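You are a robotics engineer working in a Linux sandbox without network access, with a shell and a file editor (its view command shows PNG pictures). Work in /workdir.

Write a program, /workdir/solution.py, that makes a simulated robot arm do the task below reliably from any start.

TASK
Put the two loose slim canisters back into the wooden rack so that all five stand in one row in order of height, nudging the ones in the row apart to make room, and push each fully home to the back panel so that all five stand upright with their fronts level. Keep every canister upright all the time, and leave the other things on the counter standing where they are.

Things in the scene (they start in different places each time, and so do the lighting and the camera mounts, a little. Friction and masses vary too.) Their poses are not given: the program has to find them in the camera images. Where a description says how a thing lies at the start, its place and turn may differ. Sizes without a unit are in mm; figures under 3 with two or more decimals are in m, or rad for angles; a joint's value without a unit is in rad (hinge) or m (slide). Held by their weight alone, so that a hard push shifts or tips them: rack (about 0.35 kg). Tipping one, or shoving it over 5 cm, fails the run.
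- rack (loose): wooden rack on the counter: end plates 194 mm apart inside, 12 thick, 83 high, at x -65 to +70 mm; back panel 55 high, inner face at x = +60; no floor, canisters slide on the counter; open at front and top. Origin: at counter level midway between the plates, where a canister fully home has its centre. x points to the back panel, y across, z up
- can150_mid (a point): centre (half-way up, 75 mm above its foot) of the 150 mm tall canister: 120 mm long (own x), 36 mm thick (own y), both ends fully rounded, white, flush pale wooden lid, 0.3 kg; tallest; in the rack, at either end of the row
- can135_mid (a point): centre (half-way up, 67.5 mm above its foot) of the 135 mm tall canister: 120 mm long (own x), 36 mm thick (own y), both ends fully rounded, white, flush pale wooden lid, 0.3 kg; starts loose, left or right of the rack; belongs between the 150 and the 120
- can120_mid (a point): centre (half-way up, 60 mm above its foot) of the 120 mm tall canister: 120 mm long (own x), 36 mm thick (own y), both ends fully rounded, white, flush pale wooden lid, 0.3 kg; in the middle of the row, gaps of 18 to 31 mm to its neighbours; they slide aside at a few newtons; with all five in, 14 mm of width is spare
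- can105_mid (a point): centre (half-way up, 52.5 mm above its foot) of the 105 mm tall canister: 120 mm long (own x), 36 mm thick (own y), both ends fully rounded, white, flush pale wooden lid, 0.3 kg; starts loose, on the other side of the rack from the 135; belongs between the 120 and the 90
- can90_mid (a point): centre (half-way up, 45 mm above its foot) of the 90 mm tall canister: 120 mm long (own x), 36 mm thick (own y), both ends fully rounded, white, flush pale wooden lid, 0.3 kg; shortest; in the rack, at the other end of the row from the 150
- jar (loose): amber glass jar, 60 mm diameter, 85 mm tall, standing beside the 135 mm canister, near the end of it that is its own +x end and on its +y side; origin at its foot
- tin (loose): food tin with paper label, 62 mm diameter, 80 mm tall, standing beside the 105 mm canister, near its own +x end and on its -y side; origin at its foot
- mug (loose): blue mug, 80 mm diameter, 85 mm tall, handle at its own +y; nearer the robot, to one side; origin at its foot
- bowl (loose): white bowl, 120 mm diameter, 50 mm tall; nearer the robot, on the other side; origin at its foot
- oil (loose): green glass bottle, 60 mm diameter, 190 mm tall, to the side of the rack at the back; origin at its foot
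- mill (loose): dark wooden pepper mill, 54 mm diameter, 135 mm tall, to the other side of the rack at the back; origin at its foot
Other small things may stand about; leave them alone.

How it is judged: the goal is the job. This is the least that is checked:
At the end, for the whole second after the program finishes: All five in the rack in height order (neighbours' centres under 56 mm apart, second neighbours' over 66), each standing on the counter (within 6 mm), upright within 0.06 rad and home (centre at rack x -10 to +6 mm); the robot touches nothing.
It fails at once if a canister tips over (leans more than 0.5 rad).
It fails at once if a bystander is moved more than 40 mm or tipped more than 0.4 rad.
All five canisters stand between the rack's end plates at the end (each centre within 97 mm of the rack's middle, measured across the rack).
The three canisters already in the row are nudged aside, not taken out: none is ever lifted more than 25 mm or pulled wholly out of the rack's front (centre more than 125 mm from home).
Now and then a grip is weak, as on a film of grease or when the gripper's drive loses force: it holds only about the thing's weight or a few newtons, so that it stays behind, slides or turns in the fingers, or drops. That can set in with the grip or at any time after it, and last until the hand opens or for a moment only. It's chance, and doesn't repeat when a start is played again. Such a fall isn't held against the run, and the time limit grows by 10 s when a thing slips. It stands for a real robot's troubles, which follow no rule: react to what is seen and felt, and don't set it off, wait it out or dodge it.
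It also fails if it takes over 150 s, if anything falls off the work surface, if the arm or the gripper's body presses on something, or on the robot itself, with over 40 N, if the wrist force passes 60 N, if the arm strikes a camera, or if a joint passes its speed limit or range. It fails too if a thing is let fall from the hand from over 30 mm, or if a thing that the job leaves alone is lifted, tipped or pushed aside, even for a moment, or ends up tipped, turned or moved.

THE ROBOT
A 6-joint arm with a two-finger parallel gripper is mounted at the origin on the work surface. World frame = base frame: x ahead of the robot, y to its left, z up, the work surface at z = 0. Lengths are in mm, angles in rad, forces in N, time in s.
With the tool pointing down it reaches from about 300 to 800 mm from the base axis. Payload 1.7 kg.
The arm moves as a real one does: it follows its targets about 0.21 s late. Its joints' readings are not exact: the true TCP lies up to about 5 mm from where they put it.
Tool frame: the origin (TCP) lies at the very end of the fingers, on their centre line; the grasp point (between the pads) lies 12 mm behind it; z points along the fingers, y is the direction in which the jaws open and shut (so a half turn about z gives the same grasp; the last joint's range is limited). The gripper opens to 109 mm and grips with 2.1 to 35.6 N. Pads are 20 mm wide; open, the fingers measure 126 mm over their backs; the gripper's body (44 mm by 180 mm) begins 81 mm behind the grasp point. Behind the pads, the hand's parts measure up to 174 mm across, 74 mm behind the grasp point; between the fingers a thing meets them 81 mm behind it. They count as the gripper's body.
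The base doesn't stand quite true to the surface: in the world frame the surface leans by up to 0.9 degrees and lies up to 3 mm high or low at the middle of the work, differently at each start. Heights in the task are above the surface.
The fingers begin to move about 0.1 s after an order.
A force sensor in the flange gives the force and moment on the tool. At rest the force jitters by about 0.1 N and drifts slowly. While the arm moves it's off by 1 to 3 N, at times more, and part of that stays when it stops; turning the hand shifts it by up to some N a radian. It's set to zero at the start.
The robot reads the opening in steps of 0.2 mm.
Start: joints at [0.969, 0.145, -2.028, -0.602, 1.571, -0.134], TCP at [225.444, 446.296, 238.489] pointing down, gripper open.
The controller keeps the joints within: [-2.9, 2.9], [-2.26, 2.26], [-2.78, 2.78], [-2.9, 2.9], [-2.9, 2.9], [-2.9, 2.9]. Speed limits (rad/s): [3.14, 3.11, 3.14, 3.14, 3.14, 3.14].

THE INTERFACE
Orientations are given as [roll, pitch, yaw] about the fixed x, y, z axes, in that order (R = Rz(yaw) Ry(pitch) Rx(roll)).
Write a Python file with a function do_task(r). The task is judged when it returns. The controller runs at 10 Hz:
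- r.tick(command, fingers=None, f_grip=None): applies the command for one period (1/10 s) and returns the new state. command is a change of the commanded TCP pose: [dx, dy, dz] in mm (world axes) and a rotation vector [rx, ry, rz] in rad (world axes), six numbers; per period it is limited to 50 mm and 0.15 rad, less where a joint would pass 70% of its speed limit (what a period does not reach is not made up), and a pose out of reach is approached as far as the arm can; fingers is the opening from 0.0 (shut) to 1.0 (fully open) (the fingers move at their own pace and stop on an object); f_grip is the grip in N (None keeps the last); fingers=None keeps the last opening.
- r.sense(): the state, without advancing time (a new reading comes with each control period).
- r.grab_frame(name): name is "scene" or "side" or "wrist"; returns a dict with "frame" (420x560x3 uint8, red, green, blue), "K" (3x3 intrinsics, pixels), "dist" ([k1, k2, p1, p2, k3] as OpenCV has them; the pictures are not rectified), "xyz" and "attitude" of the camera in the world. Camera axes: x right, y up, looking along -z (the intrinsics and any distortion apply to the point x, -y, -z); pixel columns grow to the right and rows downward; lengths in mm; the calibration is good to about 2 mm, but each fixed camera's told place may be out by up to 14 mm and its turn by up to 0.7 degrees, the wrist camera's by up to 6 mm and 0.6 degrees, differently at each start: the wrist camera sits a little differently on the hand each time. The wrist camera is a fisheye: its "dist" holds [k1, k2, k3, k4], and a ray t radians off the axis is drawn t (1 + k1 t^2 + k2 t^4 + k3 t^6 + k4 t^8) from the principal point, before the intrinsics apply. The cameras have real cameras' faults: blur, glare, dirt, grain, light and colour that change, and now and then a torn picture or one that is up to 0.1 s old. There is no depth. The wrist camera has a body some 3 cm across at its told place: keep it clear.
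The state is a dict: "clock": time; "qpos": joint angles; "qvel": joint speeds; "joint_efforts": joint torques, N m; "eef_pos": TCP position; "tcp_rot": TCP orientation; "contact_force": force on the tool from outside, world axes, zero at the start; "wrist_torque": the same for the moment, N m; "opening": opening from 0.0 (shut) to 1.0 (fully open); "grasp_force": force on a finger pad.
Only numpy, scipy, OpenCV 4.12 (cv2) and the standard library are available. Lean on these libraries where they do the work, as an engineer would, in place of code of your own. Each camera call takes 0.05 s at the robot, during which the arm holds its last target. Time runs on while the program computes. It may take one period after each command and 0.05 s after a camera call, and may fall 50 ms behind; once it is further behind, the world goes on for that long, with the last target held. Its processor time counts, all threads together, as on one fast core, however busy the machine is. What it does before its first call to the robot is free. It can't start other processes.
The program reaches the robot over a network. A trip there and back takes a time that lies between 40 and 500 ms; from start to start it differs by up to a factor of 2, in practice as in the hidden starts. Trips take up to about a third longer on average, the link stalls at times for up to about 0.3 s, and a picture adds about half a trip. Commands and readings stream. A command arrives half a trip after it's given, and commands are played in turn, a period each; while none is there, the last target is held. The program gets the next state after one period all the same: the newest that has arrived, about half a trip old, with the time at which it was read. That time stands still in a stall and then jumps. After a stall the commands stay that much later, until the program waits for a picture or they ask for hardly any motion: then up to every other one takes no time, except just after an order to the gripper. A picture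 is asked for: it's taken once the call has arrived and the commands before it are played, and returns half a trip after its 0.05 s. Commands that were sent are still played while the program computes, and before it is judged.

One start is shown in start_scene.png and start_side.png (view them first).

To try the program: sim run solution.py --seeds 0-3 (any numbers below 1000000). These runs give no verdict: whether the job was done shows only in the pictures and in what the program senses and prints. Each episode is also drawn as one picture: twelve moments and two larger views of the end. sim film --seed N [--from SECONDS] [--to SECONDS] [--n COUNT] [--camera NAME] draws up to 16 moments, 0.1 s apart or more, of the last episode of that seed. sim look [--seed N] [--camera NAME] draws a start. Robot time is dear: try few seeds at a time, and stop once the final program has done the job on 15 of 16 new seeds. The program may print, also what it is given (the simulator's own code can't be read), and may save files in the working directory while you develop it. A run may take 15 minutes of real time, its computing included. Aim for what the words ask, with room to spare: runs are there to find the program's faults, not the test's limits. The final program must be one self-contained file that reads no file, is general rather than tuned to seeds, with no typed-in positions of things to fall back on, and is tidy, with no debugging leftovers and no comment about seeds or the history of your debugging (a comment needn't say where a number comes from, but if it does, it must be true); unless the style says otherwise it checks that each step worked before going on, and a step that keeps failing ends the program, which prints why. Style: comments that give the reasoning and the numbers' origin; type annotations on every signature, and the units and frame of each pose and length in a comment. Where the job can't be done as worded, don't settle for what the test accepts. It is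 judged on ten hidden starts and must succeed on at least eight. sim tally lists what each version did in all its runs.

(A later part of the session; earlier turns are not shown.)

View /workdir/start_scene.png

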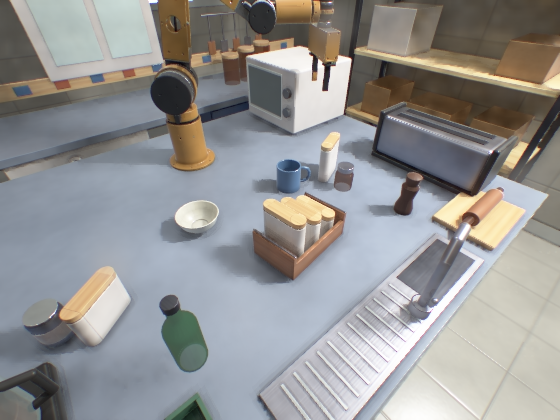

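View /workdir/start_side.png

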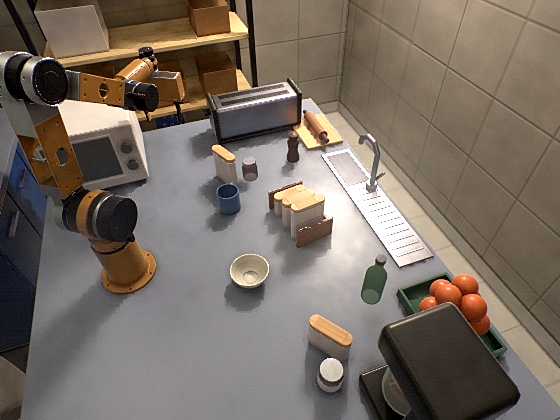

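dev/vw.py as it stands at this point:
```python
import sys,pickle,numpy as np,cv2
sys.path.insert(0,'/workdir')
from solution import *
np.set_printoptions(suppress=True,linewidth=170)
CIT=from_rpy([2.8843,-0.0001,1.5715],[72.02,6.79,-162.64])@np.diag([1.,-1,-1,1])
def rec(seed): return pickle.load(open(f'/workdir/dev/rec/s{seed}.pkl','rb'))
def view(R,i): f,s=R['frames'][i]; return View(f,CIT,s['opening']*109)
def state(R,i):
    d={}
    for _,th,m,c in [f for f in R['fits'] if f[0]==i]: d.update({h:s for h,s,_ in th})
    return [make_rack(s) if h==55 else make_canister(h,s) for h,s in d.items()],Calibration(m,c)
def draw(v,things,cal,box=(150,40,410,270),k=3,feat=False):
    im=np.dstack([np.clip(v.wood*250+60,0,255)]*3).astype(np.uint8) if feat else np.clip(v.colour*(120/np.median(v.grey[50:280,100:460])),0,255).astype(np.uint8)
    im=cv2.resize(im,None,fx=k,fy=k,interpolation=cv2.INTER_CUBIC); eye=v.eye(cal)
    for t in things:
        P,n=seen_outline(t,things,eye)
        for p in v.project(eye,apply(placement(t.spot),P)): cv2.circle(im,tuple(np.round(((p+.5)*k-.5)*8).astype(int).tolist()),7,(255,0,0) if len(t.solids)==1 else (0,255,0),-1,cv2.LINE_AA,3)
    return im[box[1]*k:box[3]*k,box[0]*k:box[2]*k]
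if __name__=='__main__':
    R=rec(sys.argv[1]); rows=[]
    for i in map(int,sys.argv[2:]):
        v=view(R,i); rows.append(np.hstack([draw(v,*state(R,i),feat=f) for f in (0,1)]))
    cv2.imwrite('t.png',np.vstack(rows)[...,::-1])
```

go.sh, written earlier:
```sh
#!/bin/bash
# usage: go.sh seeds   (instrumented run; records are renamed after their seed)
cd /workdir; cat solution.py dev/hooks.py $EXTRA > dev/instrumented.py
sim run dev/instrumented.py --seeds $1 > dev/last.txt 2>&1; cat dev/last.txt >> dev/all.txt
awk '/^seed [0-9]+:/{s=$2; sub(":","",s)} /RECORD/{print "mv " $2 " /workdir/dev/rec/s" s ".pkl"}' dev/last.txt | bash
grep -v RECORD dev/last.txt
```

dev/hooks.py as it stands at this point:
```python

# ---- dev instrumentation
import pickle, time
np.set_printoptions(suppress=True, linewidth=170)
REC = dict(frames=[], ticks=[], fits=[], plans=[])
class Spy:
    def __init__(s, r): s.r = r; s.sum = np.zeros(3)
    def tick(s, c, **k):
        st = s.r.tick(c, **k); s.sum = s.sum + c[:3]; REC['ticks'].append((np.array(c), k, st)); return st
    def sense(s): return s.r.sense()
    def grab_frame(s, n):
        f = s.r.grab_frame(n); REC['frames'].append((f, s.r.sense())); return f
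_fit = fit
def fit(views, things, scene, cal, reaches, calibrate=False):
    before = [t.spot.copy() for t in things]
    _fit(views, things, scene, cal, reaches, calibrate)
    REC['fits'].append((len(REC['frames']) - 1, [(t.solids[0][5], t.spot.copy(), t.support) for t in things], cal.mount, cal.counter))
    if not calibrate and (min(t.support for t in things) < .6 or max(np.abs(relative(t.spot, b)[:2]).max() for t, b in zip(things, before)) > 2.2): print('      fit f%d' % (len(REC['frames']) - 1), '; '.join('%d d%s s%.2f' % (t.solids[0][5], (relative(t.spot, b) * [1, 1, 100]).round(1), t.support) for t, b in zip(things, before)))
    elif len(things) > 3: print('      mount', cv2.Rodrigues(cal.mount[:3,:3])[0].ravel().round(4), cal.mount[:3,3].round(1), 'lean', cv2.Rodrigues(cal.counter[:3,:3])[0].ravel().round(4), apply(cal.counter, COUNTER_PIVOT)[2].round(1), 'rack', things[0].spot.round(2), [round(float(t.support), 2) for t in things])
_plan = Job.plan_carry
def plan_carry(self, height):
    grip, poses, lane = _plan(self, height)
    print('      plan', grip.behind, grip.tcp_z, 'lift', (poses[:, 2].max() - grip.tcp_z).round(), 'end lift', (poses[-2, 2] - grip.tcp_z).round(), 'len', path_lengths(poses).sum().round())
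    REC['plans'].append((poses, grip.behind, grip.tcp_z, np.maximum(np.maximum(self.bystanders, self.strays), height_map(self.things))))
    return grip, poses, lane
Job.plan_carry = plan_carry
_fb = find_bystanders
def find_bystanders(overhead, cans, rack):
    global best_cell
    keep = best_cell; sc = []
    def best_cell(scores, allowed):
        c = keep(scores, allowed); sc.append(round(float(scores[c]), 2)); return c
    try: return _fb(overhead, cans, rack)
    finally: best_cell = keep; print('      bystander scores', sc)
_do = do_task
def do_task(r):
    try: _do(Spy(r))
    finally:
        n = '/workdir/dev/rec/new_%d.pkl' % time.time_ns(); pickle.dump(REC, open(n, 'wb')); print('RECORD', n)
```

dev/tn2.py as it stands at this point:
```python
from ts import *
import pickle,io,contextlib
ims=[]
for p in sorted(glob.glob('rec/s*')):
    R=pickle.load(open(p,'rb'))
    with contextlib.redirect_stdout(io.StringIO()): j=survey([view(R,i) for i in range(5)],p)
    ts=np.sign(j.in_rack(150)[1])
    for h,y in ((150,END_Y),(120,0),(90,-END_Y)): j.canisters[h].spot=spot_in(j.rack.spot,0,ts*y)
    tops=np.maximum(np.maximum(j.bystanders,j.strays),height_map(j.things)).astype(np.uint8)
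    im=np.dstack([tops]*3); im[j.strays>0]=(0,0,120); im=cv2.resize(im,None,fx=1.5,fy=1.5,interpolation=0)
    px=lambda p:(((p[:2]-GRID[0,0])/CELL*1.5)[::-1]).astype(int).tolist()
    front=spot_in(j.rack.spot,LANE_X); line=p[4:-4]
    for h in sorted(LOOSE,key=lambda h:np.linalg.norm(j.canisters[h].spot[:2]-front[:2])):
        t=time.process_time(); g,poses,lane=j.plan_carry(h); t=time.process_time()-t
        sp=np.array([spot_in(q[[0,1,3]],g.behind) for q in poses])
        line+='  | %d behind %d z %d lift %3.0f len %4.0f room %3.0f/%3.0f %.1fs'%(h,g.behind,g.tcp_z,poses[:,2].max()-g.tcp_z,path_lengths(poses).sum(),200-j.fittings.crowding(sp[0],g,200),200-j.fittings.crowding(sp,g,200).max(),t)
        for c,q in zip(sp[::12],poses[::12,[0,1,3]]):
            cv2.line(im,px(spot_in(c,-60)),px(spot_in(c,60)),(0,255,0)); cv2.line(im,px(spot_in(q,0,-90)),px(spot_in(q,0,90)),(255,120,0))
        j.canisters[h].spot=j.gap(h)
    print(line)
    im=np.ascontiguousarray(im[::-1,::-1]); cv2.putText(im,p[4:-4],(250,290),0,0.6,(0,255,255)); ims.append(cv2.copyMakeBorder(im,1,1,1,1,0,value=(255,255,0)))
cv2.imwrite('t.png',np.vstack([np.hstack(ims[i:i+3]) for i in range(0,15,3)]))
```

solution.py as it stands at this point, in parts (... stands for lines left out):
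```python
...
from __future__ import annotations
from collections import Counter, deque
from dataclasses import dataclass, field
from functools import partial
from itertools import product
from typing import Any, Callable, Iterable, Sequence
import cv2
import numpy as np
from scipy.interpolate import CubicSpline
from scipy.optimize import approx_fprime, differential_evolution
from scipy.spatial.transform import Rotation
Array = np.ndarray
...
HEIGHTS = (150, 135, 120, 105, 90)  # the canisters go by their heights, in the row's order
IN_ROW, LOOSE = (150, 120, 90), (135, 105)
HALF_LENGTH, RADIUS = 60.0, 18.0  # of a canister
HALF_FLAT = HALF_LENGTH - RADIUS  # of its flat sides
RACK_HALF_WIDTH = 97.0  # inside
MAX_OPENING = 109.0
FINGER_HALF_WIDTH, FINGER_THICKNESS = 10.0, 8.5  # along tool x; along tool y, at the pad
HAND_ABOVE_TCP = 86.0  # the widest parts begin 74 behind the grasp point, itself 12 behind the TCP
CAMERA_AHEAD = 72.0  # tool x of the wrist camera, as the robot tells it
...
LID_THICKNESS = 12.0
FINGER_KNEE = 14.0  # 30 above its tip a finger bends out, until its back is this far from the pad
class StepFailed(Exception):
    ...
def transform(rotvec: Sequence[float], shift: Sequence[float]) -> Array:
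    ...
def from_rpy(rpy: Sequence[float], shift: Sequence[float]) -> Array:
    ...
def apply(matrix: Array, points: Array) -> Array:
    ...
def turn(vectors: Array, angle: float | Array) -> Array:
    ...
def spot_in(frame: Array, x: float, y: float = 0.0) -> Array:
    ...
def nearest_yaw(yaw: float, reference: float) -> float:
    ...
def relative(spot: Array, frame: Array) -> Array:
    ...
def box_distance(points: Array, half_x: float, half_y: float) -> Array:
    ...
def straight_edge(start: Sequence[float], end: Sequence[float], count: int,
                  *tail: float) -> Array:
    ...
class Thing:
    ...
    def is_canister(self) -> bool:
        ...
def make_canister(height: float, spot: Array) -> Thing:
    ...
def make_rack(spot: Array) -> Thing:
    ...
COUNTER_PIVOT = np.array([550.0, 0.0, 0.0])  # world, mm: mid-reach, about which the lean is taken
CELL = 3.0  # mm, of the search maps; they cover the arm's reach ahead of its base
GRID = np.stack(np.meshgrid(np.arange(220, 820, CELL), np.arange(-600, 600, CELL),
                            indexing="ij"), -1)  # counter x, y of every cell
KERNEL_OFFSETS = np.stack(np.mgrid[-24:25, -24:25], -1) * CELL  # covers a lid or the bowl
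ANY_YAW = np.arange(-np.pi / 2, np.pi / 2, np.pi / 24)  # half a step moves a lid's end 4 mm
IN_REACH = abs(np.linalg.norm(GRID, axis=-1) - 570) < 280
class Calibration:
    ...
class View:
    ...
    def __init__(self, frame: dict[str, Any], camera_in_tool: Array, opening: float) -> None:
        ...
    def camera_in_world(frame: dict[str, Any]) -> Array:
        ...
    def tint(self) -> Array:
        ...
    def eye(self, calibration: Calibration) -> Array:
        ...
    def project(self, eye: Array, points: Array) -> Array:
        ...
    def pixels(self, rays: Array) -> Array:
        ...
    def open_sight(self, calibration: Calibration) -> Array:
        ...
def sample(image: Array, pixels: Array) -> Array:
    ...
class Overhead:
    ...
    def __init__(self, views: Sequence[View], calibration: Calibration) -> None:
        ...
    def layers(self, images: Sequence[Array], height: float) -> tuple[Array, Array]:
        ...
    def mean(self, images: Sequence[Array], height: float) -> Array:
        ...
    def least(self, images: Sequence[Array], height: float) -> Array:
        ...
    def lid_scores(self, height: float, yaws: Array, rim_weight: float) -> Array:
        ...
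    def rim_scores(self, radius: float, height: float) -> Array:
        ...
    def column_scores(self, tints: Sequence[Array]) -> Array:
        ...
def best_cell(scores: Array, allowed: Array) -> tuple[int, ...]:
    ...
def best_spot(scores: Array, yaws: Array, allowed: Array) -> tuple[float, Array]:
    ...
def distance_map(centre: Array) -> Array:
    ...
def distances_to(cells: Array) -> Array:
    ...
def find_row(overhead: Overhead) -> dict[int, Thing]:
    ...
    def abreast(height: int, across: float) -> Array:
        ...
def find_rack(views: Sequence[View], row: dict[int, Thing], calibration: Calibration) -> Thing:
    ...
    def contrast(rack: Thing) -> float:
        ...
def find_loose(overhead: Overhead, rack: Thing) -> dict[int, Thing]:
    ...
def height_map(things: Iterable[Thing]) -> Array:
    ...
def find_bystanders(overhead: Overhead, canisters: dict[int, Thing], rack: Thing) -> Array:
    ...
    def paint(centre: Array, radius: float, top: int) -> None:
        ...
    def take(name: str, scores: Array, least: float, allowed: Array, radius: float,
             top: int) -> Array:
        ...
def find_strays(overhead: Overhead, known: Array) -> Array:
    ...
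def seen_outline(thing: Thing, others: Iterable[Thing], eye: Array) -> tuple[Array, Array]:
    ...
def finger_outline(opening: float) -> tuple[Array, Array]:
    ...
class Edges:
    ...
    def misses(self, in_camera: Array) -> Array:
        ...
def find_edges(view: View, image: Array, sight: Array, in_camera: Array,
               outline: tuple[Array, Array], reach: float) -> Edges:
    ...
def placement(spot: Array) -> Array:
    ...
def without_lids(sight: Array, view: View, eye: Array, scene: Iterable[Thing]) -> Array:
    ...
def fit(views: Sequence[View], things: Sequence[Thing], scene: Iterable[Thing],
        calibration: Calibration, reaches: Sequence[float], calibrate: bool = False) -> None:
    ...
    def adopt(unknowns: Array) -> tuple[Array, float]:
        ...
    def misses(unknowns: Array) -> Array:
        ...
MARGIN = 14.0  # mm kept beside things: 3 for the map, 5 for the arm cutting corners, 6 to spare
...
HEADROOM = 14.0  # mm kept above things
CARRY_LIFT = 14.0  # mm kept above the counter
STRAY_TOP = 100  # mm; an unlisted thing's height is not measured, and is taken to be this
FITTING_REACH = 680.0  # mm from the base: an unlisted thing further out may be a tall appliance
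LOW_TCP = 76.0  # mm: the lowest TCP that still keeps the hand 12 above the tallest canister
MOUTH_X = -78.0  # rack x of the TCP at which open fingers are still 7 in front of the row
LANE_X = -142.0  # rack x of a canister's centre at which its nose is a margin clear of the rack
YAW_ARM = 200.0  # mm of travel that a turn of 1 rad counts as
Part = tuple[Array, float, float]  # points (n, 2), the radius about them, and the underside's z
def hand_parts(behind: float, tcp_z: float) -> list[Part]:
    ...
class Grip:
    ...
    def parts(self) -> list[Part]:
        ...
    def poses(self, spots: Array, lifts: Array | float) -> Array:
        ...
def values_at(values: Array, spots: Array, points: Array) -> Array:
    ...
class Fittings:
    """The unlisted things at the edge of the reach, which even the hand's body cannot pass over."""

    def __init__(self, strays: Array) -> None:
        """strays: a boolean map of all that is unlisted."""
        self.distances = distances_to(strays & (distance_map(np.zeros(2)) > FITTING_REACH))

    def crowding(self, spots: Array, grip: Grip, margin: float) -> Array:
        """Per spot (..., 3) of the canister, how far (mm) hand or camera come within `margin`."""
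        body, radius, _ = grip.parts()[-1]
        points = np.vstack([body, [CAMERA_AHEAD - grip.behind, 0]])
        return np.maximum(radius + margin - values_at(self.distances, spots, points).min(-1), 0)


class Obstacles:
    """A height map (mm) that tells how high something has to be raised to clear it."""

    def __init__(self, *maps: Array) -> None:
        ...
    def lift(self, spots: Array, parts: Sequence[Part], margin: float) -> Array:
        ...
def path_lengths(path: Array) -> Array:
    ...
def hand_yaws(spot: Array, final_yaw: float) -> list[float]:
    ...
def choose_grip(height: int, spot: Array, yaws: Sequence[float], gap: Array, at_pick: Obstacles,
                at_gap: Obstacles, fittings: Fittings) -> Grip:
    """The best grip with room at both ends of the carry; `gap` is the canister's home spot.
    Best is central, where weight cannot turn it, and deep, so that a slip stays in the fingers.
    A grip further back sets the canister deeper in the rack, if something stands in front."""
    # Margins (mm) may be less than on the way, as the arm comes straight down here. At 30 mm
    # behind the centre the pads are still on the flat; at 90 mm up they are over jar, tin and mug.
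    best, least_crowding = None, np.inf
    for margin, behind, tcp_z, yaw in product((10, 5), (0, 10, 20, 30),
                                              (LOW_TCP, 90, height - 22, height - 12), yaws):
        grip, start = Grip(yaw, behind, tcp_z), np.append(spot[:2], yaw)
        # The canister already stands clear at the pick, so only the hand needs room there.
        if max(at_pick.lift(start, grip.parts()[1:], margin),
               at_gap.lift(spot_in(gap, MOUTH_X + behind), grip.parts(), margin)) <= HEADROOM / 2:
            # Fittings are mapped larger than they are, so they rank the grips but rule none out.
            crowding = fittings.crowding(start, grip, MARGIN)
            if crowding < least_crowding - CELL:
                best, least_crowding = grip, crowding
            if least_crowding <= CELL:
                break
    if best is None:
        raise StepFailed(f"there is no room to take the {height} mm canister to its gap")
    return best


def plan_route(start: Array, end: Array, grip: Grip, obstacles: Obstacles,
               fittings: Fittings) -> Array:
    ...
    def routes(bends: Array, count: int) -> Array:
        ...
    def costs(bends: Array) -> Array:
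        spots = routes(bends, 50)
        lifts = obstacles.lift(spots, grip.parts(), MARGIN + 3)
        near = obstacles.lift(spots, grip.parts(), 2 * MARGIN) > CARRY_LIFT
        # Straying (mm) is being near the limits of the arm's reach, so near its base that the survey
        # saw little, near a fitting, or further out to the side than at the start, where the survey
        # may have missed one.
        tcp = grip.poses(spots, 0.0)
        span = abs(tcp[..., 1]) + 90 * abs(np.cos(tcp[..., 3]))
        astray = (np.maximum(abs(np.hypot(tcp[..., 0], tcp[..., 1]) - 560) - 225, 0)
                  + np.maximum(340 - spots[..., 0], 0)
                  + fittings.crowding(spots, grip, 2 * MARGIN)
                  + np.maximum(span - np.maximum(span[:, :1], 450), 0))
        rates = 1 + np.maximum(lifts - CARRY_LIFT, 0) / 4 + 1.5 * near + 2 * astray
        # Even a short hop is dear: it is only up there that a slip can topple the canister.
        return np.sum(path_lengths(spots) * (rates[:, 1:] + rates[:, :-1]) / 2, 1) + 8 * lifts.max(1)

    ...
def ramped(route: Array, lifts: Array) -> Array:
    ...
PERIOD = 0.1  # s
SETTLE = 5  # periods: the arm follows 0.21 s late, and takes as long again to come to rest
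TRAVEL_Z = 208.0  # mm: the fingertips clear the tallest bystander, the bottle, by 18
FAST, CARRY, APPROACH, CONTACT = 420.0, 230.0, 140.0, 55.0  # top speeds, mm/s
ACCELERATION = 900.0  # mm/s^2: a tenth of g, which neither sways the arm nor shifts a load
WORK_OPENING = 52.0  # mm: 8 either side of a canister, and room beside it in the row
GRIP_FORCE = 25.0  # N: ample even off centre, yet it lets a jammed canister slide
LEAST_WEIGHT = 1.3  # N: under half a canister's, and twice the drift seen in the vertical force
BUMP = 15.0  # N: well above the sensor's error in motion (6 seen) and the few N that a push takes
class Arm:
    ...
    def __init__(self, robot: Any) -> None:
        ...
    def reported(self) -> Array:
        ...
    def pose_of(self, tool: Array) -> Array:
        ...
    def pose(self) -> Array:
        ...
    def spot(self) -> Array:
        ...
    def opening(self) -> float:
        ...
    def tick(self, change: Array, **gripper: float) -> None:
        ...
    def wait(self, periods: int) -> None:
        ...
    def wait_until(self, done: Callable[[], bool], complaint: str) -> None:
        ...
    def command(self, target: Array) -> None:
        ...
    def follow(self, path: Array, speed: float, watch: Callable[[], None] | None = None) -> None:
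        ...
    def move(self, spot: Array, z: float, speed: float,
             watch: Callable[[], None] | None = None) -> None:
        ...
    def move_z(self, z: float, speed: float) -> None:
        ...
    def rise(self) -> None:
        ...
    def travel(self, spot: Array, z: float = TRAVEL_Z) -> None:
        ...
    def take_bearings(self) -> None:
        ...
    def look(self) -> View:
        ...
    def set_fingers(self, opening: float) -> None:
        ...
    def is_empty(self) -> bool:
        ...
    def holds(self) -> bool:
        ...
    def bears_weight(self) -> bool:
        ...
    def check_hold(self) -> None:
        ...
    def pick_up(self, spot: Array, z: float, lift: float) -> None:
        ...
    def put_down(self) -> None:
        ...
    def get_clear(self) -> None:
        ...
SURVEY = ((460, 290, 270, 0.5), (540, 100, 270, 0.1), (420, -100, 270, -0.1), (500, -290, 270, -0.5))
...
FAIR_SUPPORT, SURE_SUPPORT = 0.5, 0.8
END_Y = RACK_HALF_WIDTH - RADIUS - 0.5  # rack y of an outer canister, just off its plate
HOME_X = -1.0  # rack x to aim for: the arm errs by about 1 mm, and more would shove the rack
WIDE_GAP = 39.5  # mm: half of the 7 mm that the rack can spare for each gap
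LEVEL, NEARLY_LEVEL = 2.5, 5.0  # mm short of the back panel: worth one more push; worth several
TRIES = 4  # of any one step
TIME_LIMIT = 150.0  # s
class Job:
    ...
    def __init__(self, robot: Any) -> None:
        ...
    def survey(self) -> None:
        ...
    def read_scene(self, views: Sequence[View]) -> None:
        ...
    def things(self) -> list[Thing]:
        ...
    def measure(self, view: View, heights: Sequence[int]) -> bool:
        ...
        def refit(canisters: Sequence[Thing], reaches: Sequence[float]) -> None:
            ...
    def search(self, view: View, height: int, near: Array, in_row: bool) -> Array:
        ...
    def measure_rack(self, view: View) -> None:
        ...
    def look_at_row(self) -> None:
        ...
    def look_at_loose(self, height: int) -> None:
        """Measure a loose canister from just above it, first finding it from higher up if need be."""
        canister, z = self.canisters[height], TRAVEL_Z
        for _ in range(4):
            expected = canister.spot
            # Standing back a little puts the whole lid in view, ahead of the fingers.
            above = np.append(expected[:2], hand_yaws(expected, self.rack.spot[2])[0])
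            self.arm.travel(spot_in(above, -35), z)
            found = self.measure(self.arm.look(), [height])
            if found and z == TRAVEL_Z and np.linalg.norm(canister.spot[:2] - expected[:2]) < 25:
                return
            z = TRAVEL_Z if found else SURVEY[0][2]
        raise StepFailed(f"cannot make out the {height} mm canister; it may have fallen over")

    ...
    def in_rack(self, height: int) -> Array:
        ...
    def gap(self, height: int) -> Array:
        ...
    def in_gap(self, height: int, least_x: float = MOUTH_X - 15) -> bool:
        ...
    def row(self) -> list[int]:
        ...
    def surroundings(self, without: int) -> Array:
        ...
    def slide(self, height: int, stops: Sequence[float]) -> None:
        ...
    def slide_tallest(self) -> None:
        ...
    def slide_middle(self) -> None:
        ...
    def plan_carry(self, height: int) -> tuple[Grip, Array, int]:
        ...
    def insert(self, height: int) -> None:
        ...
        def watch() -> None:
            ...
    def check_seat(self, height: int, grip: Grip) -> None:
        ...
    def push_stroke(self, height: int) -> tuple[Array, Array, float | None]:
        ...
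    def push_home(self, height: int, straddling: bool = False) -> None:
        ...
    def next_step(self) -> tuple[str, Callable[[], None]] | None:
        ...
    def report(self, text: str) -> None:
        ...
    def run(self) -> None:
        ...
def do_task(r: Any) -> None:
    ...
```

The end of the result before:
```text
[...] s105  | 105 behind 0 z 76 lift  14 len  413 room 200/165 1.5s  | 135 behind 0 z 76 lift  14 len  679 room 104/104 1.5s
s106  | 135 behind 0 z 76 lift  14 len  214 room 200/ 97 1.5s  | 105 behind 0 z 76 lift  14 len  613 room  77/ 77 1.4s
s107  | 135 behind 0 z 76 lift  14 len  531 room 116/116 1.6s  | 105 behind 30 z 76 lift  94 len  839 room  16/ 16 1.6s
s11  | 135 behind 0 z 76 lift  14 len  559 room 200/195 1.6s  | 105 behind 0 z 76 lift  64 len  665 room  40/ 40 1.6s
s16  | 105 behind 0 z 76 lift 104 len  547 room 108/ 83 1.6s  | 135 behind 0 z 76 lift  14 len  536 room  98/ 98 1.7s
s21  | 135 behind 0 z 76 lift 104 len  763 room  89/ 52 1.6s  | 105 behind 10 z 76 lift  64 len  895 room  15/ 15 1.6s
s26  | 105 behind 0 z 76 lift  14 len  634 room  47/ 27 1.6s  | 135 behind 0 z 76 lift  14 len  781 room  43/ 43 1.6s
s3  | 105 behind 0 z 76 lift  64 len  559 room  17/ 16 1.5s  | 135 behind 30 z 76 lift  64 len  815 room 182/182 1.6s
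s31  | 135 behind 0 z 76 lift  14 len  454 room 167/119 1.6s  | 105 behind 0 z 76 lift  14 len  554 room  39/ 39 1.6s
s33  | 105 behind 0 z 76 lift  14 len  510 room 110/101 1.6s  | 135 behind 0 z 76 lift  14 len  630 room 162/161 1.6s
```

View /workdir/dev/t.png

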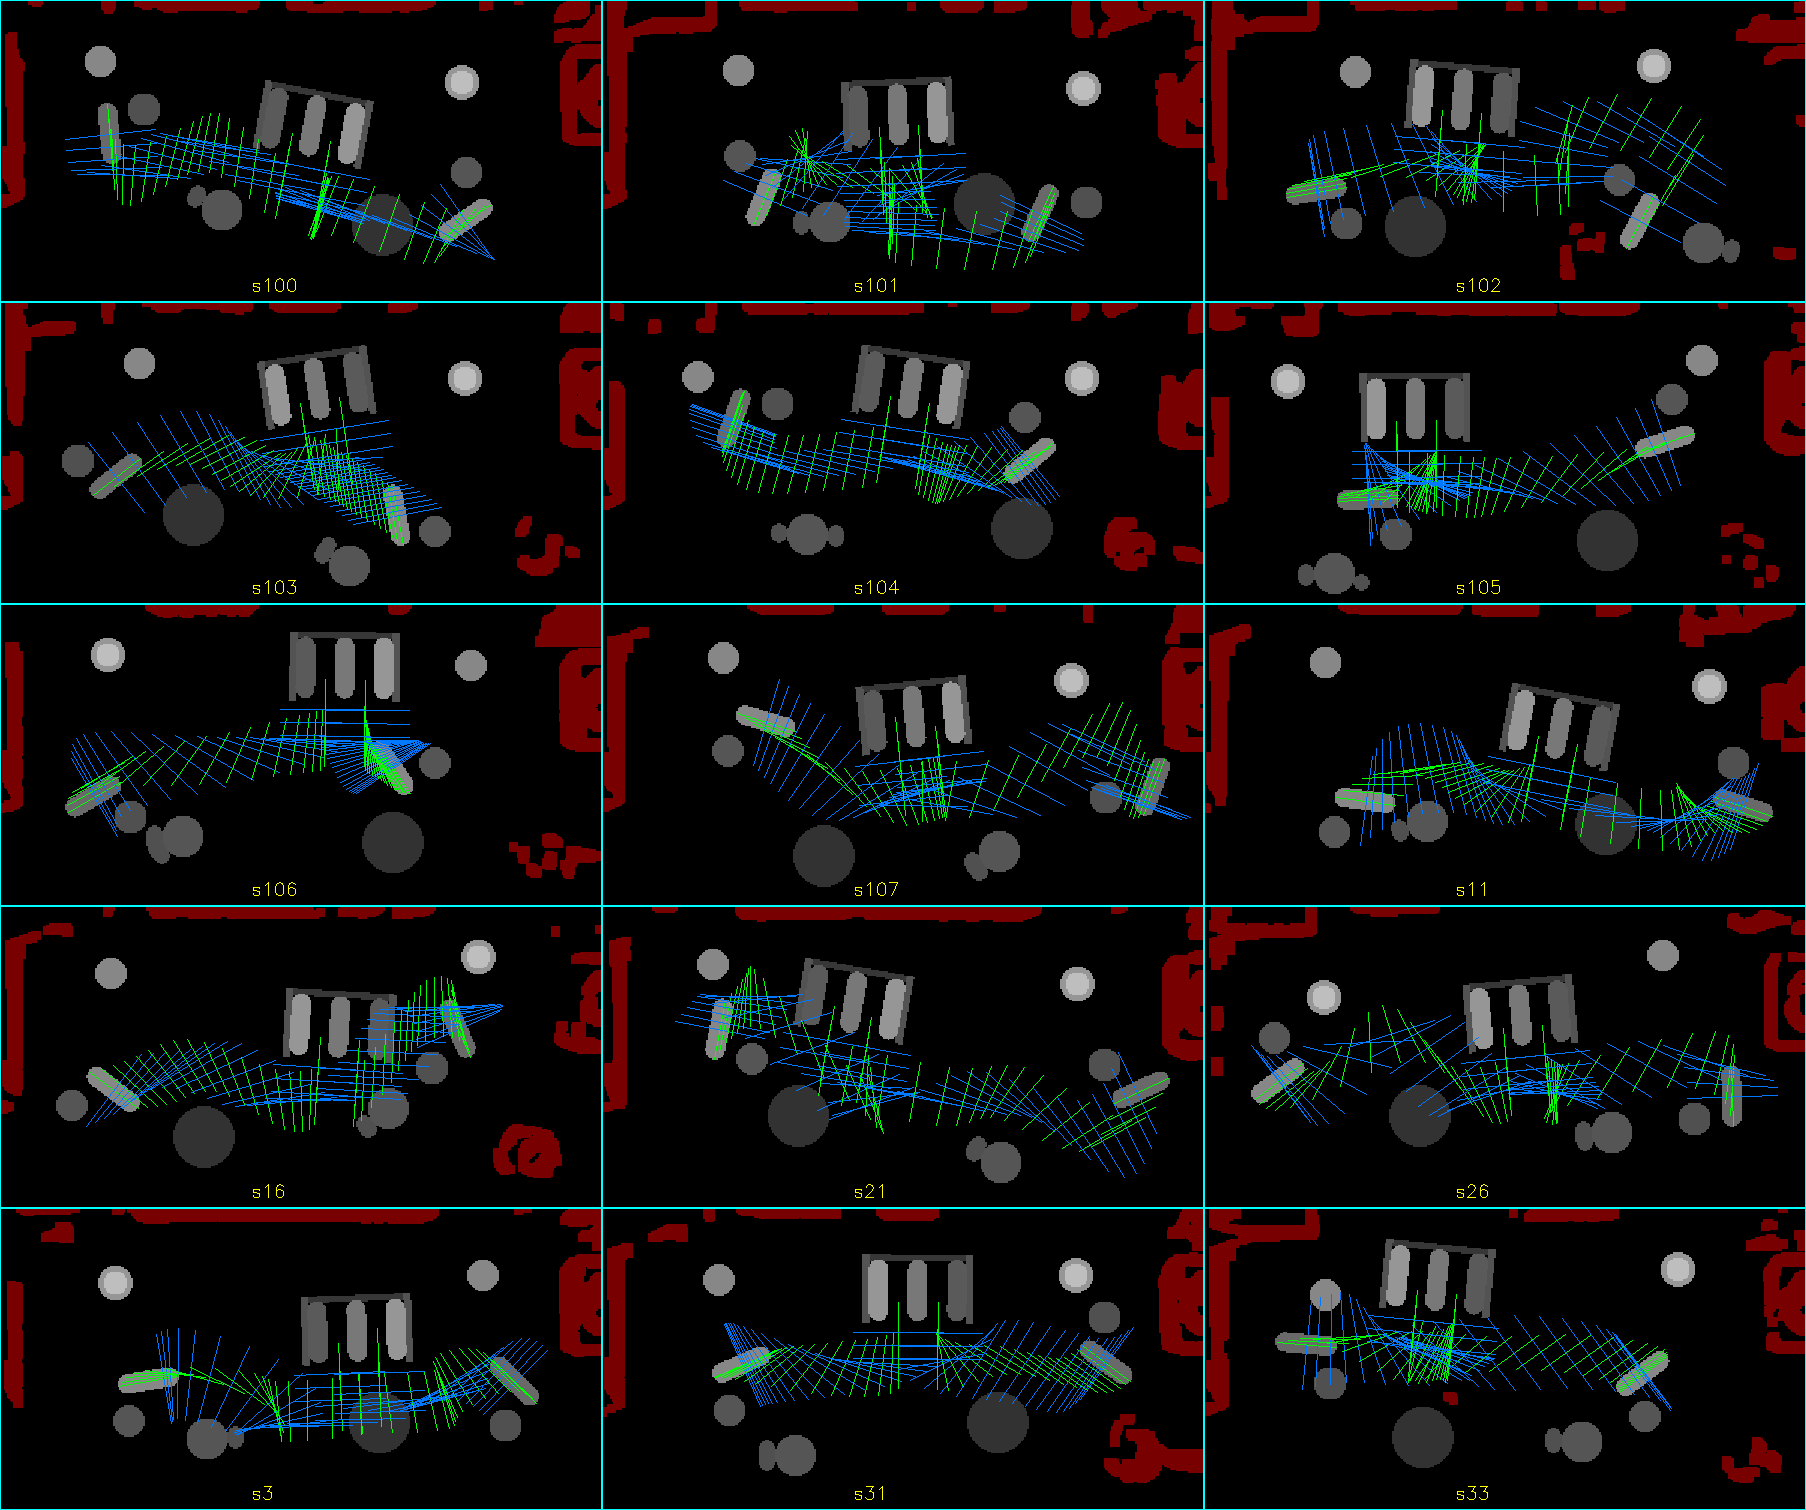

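```bash
cd /workdir && python - <<'E'
s=open('solution.py').read()
def rep(a,b):
    global s
    assert s.count(a)==1,(s.count(a),a)
    s=s.replace(a,b)
rep('''    def crowding(self, spots: Array, grip: Grip, margin: float) -> Array:
        """Per spot (..., 3) of the canister, how far (mm) hand or camera come within `margin`."""
        body, radius, _ = grip.parts()[-1]
        points = np.vstack([body, [CAMERA_AHEAD - grip.behind, 0]])
''','''    def crowding(self, spots: Array, behind: float, margin: float) -> Array:
        """How far (mm) the hand's body or the camera come within `margin` of a fitting, with the
        TCP `behind` (mm) each of `spots` (..., 3)."""
        body, radius, _ = hand_parts(behind, 0)[-1]
        points = np.vstack([body, [CAMERA_AHEAD - behind, 0]])
''')
rep('''            crowding = fittings.crowding(start, grip, MARGIN)
''','''            swing = np.linspace(np.append(spot[:2], yaws[0]), start, 9)  # from the yaw of the look
            crowding = fittings.crowding(swing, behind, MARGIN).max()
''')
rep('fittings.crowding(spots, grip, 2 * MARGIN)','fittings.crowding(spots, grip.behind, 2 * MARGIN)')
rep('''            # Standing back a little puts the whole lid in view, ahead of the fingers.
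            above = np.append(expected[:2], hand_yaws(expected, self.rack.spot[2])[0])
            self.arm.travel(spot_in(above, -35), z)
''','''            # Standing back a little (mm) puts the lid ahead of the fingers; if a fitting is in the
            # way, it is seen between them.
            above = np.append(expected[:2], hand_yaws(expected, self.rack.spot[2])[0])
            behind = min((35, 20, 0), key=lambda back: self.fittings.crowding(above, back, MARGIN))
            self.arm.travel(spot_in(above, -behind), z)
''')
open('solution.py','w').write(s)
E
sed -i 's/crowding(sp\[0\],g,/crowding(sp[0],g.behind,/; s/crowding(sp,g,/crowding(sp,g.behind,/' dev/tn2.py; cd dev; python tn2.py; grep -h "bystander scores" all.txt | sed 's/.*\[//; s/\]//' | python -c "
import sys,numpy as np
a=np.array([[float(x) for x in l.split(',')] for l in sys.stdin if l.count(',')==5]); print(a.min(0),np.median(a,0))"; ./go.sh 107 | grep -v "mount"
```

```text
s100  | 135 behind 0 z 76 lift  64 len  558 room 152/152 1.3s  | 105 behind 0 z 76 lift 104 len  647 room  73/ 71 1.0s
s101  | 135 behind 0 z 76 lift  21 len  755 room 185/185 1.1s  | 105 behind 0 z 76 lift  64 len  568 room 196/194 1.2s
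s102  | 105 behind 0 z 76 lift  14 len  563 room 140/137 1.5s  | 135 behind 0 z 76 lift  64 len  962 room 200/125 1.2s
s103  | 135 behind 0 z 76 lift  14 len  270 room 200/137 1.3s  | 105 behind 0 z 76 lift  14 len  668 room 117/117 1.7s
s104  | 135 behind 0 z 76 lift  14 len  360 room 174/136 1.7s  | 105 behind 0 z 76 lift  14 len  423 room  95/ 94 1.7s
s105  | 105 behind 0 z 76 lift  14 len  413 room 200/165 1.7s  | 135 behind 0 z 76 lift  14 len  679 room 104/104 1.6s
s106  | 135 behind 0 z 76 lift  14 len  214 room 200/ 97 1.1s  | 105 behind 0 z 76 lift  14 len  613 room  77/ 77 1.0s
s107  | 135 behind 0 z 76 lift  14 len  531 room 116/116 1.3s  | 105 behind 30 z 76 lift  94 len  839 room  16/ 16 1.4s
s11  | 135 behind 0 z 76 lift  14 len  559 room 200/195 1.1s  | 105 behind 0 z 76 lift  64 len  665 room  40/ 40 1.1s
s16  | 105 behind 0 z 76 lift 104 len  547 room 108/ 83 1.5s  | 135 behind 0 z 76 lift  14 len  536 room  98/ 98 1.6s
s21  | 135 behind 0 z 76 lift 104 len  763 room  89/ 52 1.3s  | 105 behind 10 z 76 lift  64 len  895 room  15/ 15 1.4s
s26  | 105 behind 0 z 76 lift  14 len  634 room  47/ 27 1.1s  | 135 behind 0 z 76 lift  14 len  781 room  43/ 43 1.1s
s3  | 105 behind 0 z 76 lift  64 len  559 room  17/ 16 1.5s  | 135 behind 30 z 76 lift  64 len  815 room 182/182 1.6s
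s31  | 135 behind 0 z 76 lift  14 len  454 room 167/119 1.5s  | 105 behind 0 z 76 lift  14 len  554 room  39/ 39 1.7s
s33  | 105 behind 0 z 76 lift  14 len  510 room 110/101 1.0s  | 135 behind 0 z 76 lift  14 len  630 room 162/161 1.1s
[0.37 0.36 0.44 0.54 0.21 0.25] [0.62  0.545 0.525 0.6   0.465 0.435]
seed 107: ran (100.45 s, 3.16 s of it while the program computed)
  peaks (forces smoothed over 0.04 s; joint_speed as a share of its limit): {'wrist_N': 5.74, 'joint_speed': 0.25}
  printed:
          bystander scores [0.37, 0.42, 0.52, 0.59, 0.5, 0.58]
          fit f5 120 d[-4.1 -0.2  0.3] s0.66
          fit f5 90 d[-3.8  1.5  0.6] s0.79
     15.0 s: slide the 150 aside
          fit f6 120 d[-3.9 -0.2  0.1] s0.67
          fit f6 90 d[-3.8  1.4  0. ] s0.74
     24.3 s: slide the 120 and the 90 aside
     36.0 s: put the 135 in
          plan 0 76.0 lift 14.0 end lift 14.0 len 531.0
          fit f10 90 d[-3.2 -0.6 -0.1] s0.80
     60.2 s: put the 105 in
          plan 30 76.0 lift 94.0 end lift 14.0 len 768.0
          fit f13 150 d[-0.1 -0.1 -0.3] s1.00; 135 d[ 0.  -0.  -0.3] s0.66; 120 d[-0.  -0.3 -0.4] s0.79; 105 d[ 0.8 -1.9 -5.5] s0.54; 90 d[0.1 0.1 0.6] s0.75
          fit f13 90 d[-3.1 -0.3  0.5] s0.73
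          fit f13 120 d[-3.2 -1.9 -0.2] s0.88
     85.5 s: push the 90 home
          fit f14 150 d[-0.  -0.   0.1] s1.00; 135 d[-0.   0.   0.1] s0.66; 120 d[-0.1 -0.1 -0.1] s0.79; 105 d[-1.8  0.7  1.9] s0.53; 90 d[0.4 0.2 0. ] s0.75
          fit f14 90 d[-3.6 -0.2  0.1] s0.73
          fit f14 120 d[-3.3 -2.  -0.4] s0.84
     92.1 s: push the 150 home
          fit f15 150 d[-0.1  0.3 -0.9] s1.00; 135 d[0.  0.1 0.3] s0.67; 120 d[-0.   0.1  0.4] s0.79; 105 d[-2.   0.6  1.6] s0.57; 90 d[-0.2  0.1 -0. ] s0.79
          fit f15 90 d[-3.8  0.   0.2] s0.79
     98.5 s: rack x, y (mm) of the 150: -1.1, -80.0; 135: -0.1, -42.6; 120: 0.1, -1.6; 105: 1.6, 35.6; 90: -0.7, 78.8
     98.5 s: done
seed 107 drawn, picture: /workdir/pics/film_35_107.png
1 run
```

View /workdir/pics/film_35_107.png

```bash
cd /workdir/dev && python vw.py 107 13 15; cat injA.py injB.py inj_base.py
```

View /workdir/dev/t.png

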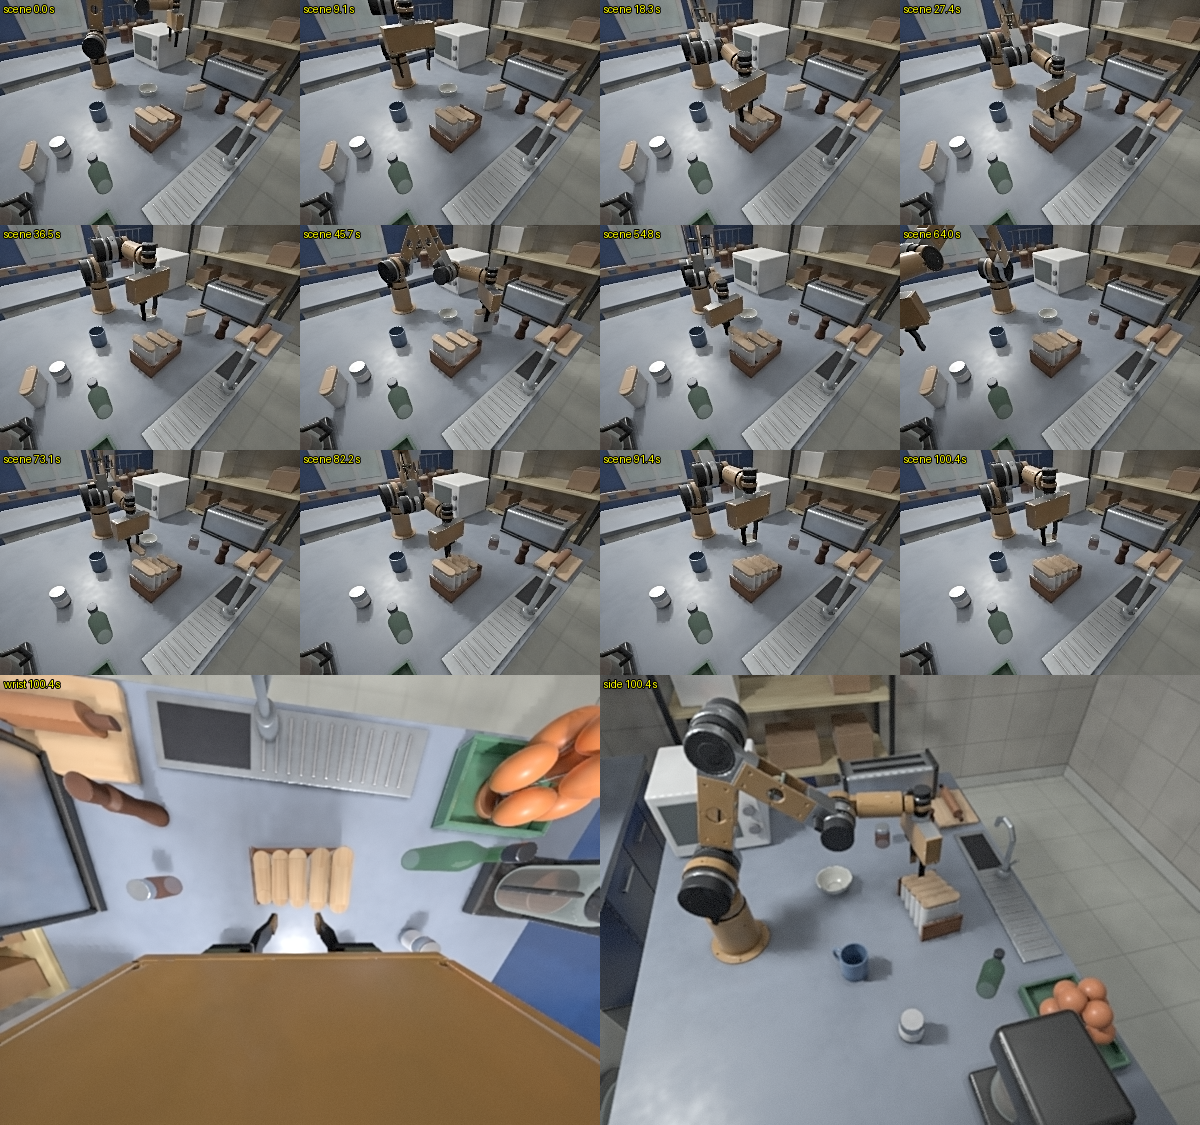

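```text
FAULTS={2:(24,False),4:(36,False)}

# ---- dev fault injection: FAULTS = {grip number: (ticks after the order, hidden)}
_tick = Spy.tick
def tick(s, c, **k):
    if not hasattr(s, 'n'): s.n = 0; s.age = None; s.weak = False
    if k.get('fingers') == 0 and sys._getframe(3).f_code.co_name == 'pick_up': s.n += 1; s.age = 0
    elif k.get('fingers'): s.age = None; s.weak = False
    if s.age is not None:
        if s.n in FAULTS and s.age == FAULTS[s.n][0]: s.weak = True; k['f_grip'] = 2.1; print('      INJECT grip', s.n, FAULTS[s.n])
        s.age += 1
    st = _tick(s, c, **k)
    if s.weak and FAULTS[s.n][1] and st['grasp_force'] > 0.8: st = dict(st, grasp_force=25.0)
    return st
import sys
Spy.tick = tick
FAULTS={1:(16,True),3:(0,True),5:(34,True)}

# ---- dev fault injection: FAULTS = {grip number: (ticks after the order, hidden)}
_tick = Spy.tick
def tick(s, c, **k):
    if not hasattr(s, 'n'): s.n = 0; s.age = None; s.weak = False
    if k.get('fingers') == 0 and sys._getframe(3).f_code.co_name == 'pick_up': s.n += 1; s.age = 0
    elif k.get('fingers'): s.age = None; s.weak = False
    if s.age is not None:
        if s.n in FAULTS and s.age == FAULTS[s.n][0]: s.weak = True; k['f_grip'] = 2.1; print('      INJECT grip', s.n, FAULTS[s.n])
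        s.age += 1
    st = _tick(s, c, **k)
    if s.weak and FAULTS[s.n][1] and st['grasp_force'] > 0.8: st = dict(st, grasp_force=25.0)
    return st
import sys
Spy.tick = tick

# ---- dev fault injection: FAULTS = {grip number: (ticks after the order, hidden)}
_tick = Spy.tick
def tick(s, c, **k):
    if not hasattr(s, 'n'): s.n = 0; s.age = None; s.weak = False
    if k.get('fingers') == 0 and sys._getframe(3).f_code.co_name == 'pick_up': s.n += 1; s.age = 0
    elif k.get('fingers'): s.age = None; s.weak = False
    if s.age is not None:
        if s.n in FAULTS and s.age == FAULTS[s.n][0]: s.weak = True; k['f_grip'] = 2.1; print('      INJECT grip', s.n, FAULTS[s.n])
        s.age += 1
    st = _tick(s, c, **k)
    if s.weak and FAULTS[s.n][1] and st['grasp_force'] > 0.8: st = dict(st, grasp_force=25.0)
    return st
import sys
Spy.tick = tick
```

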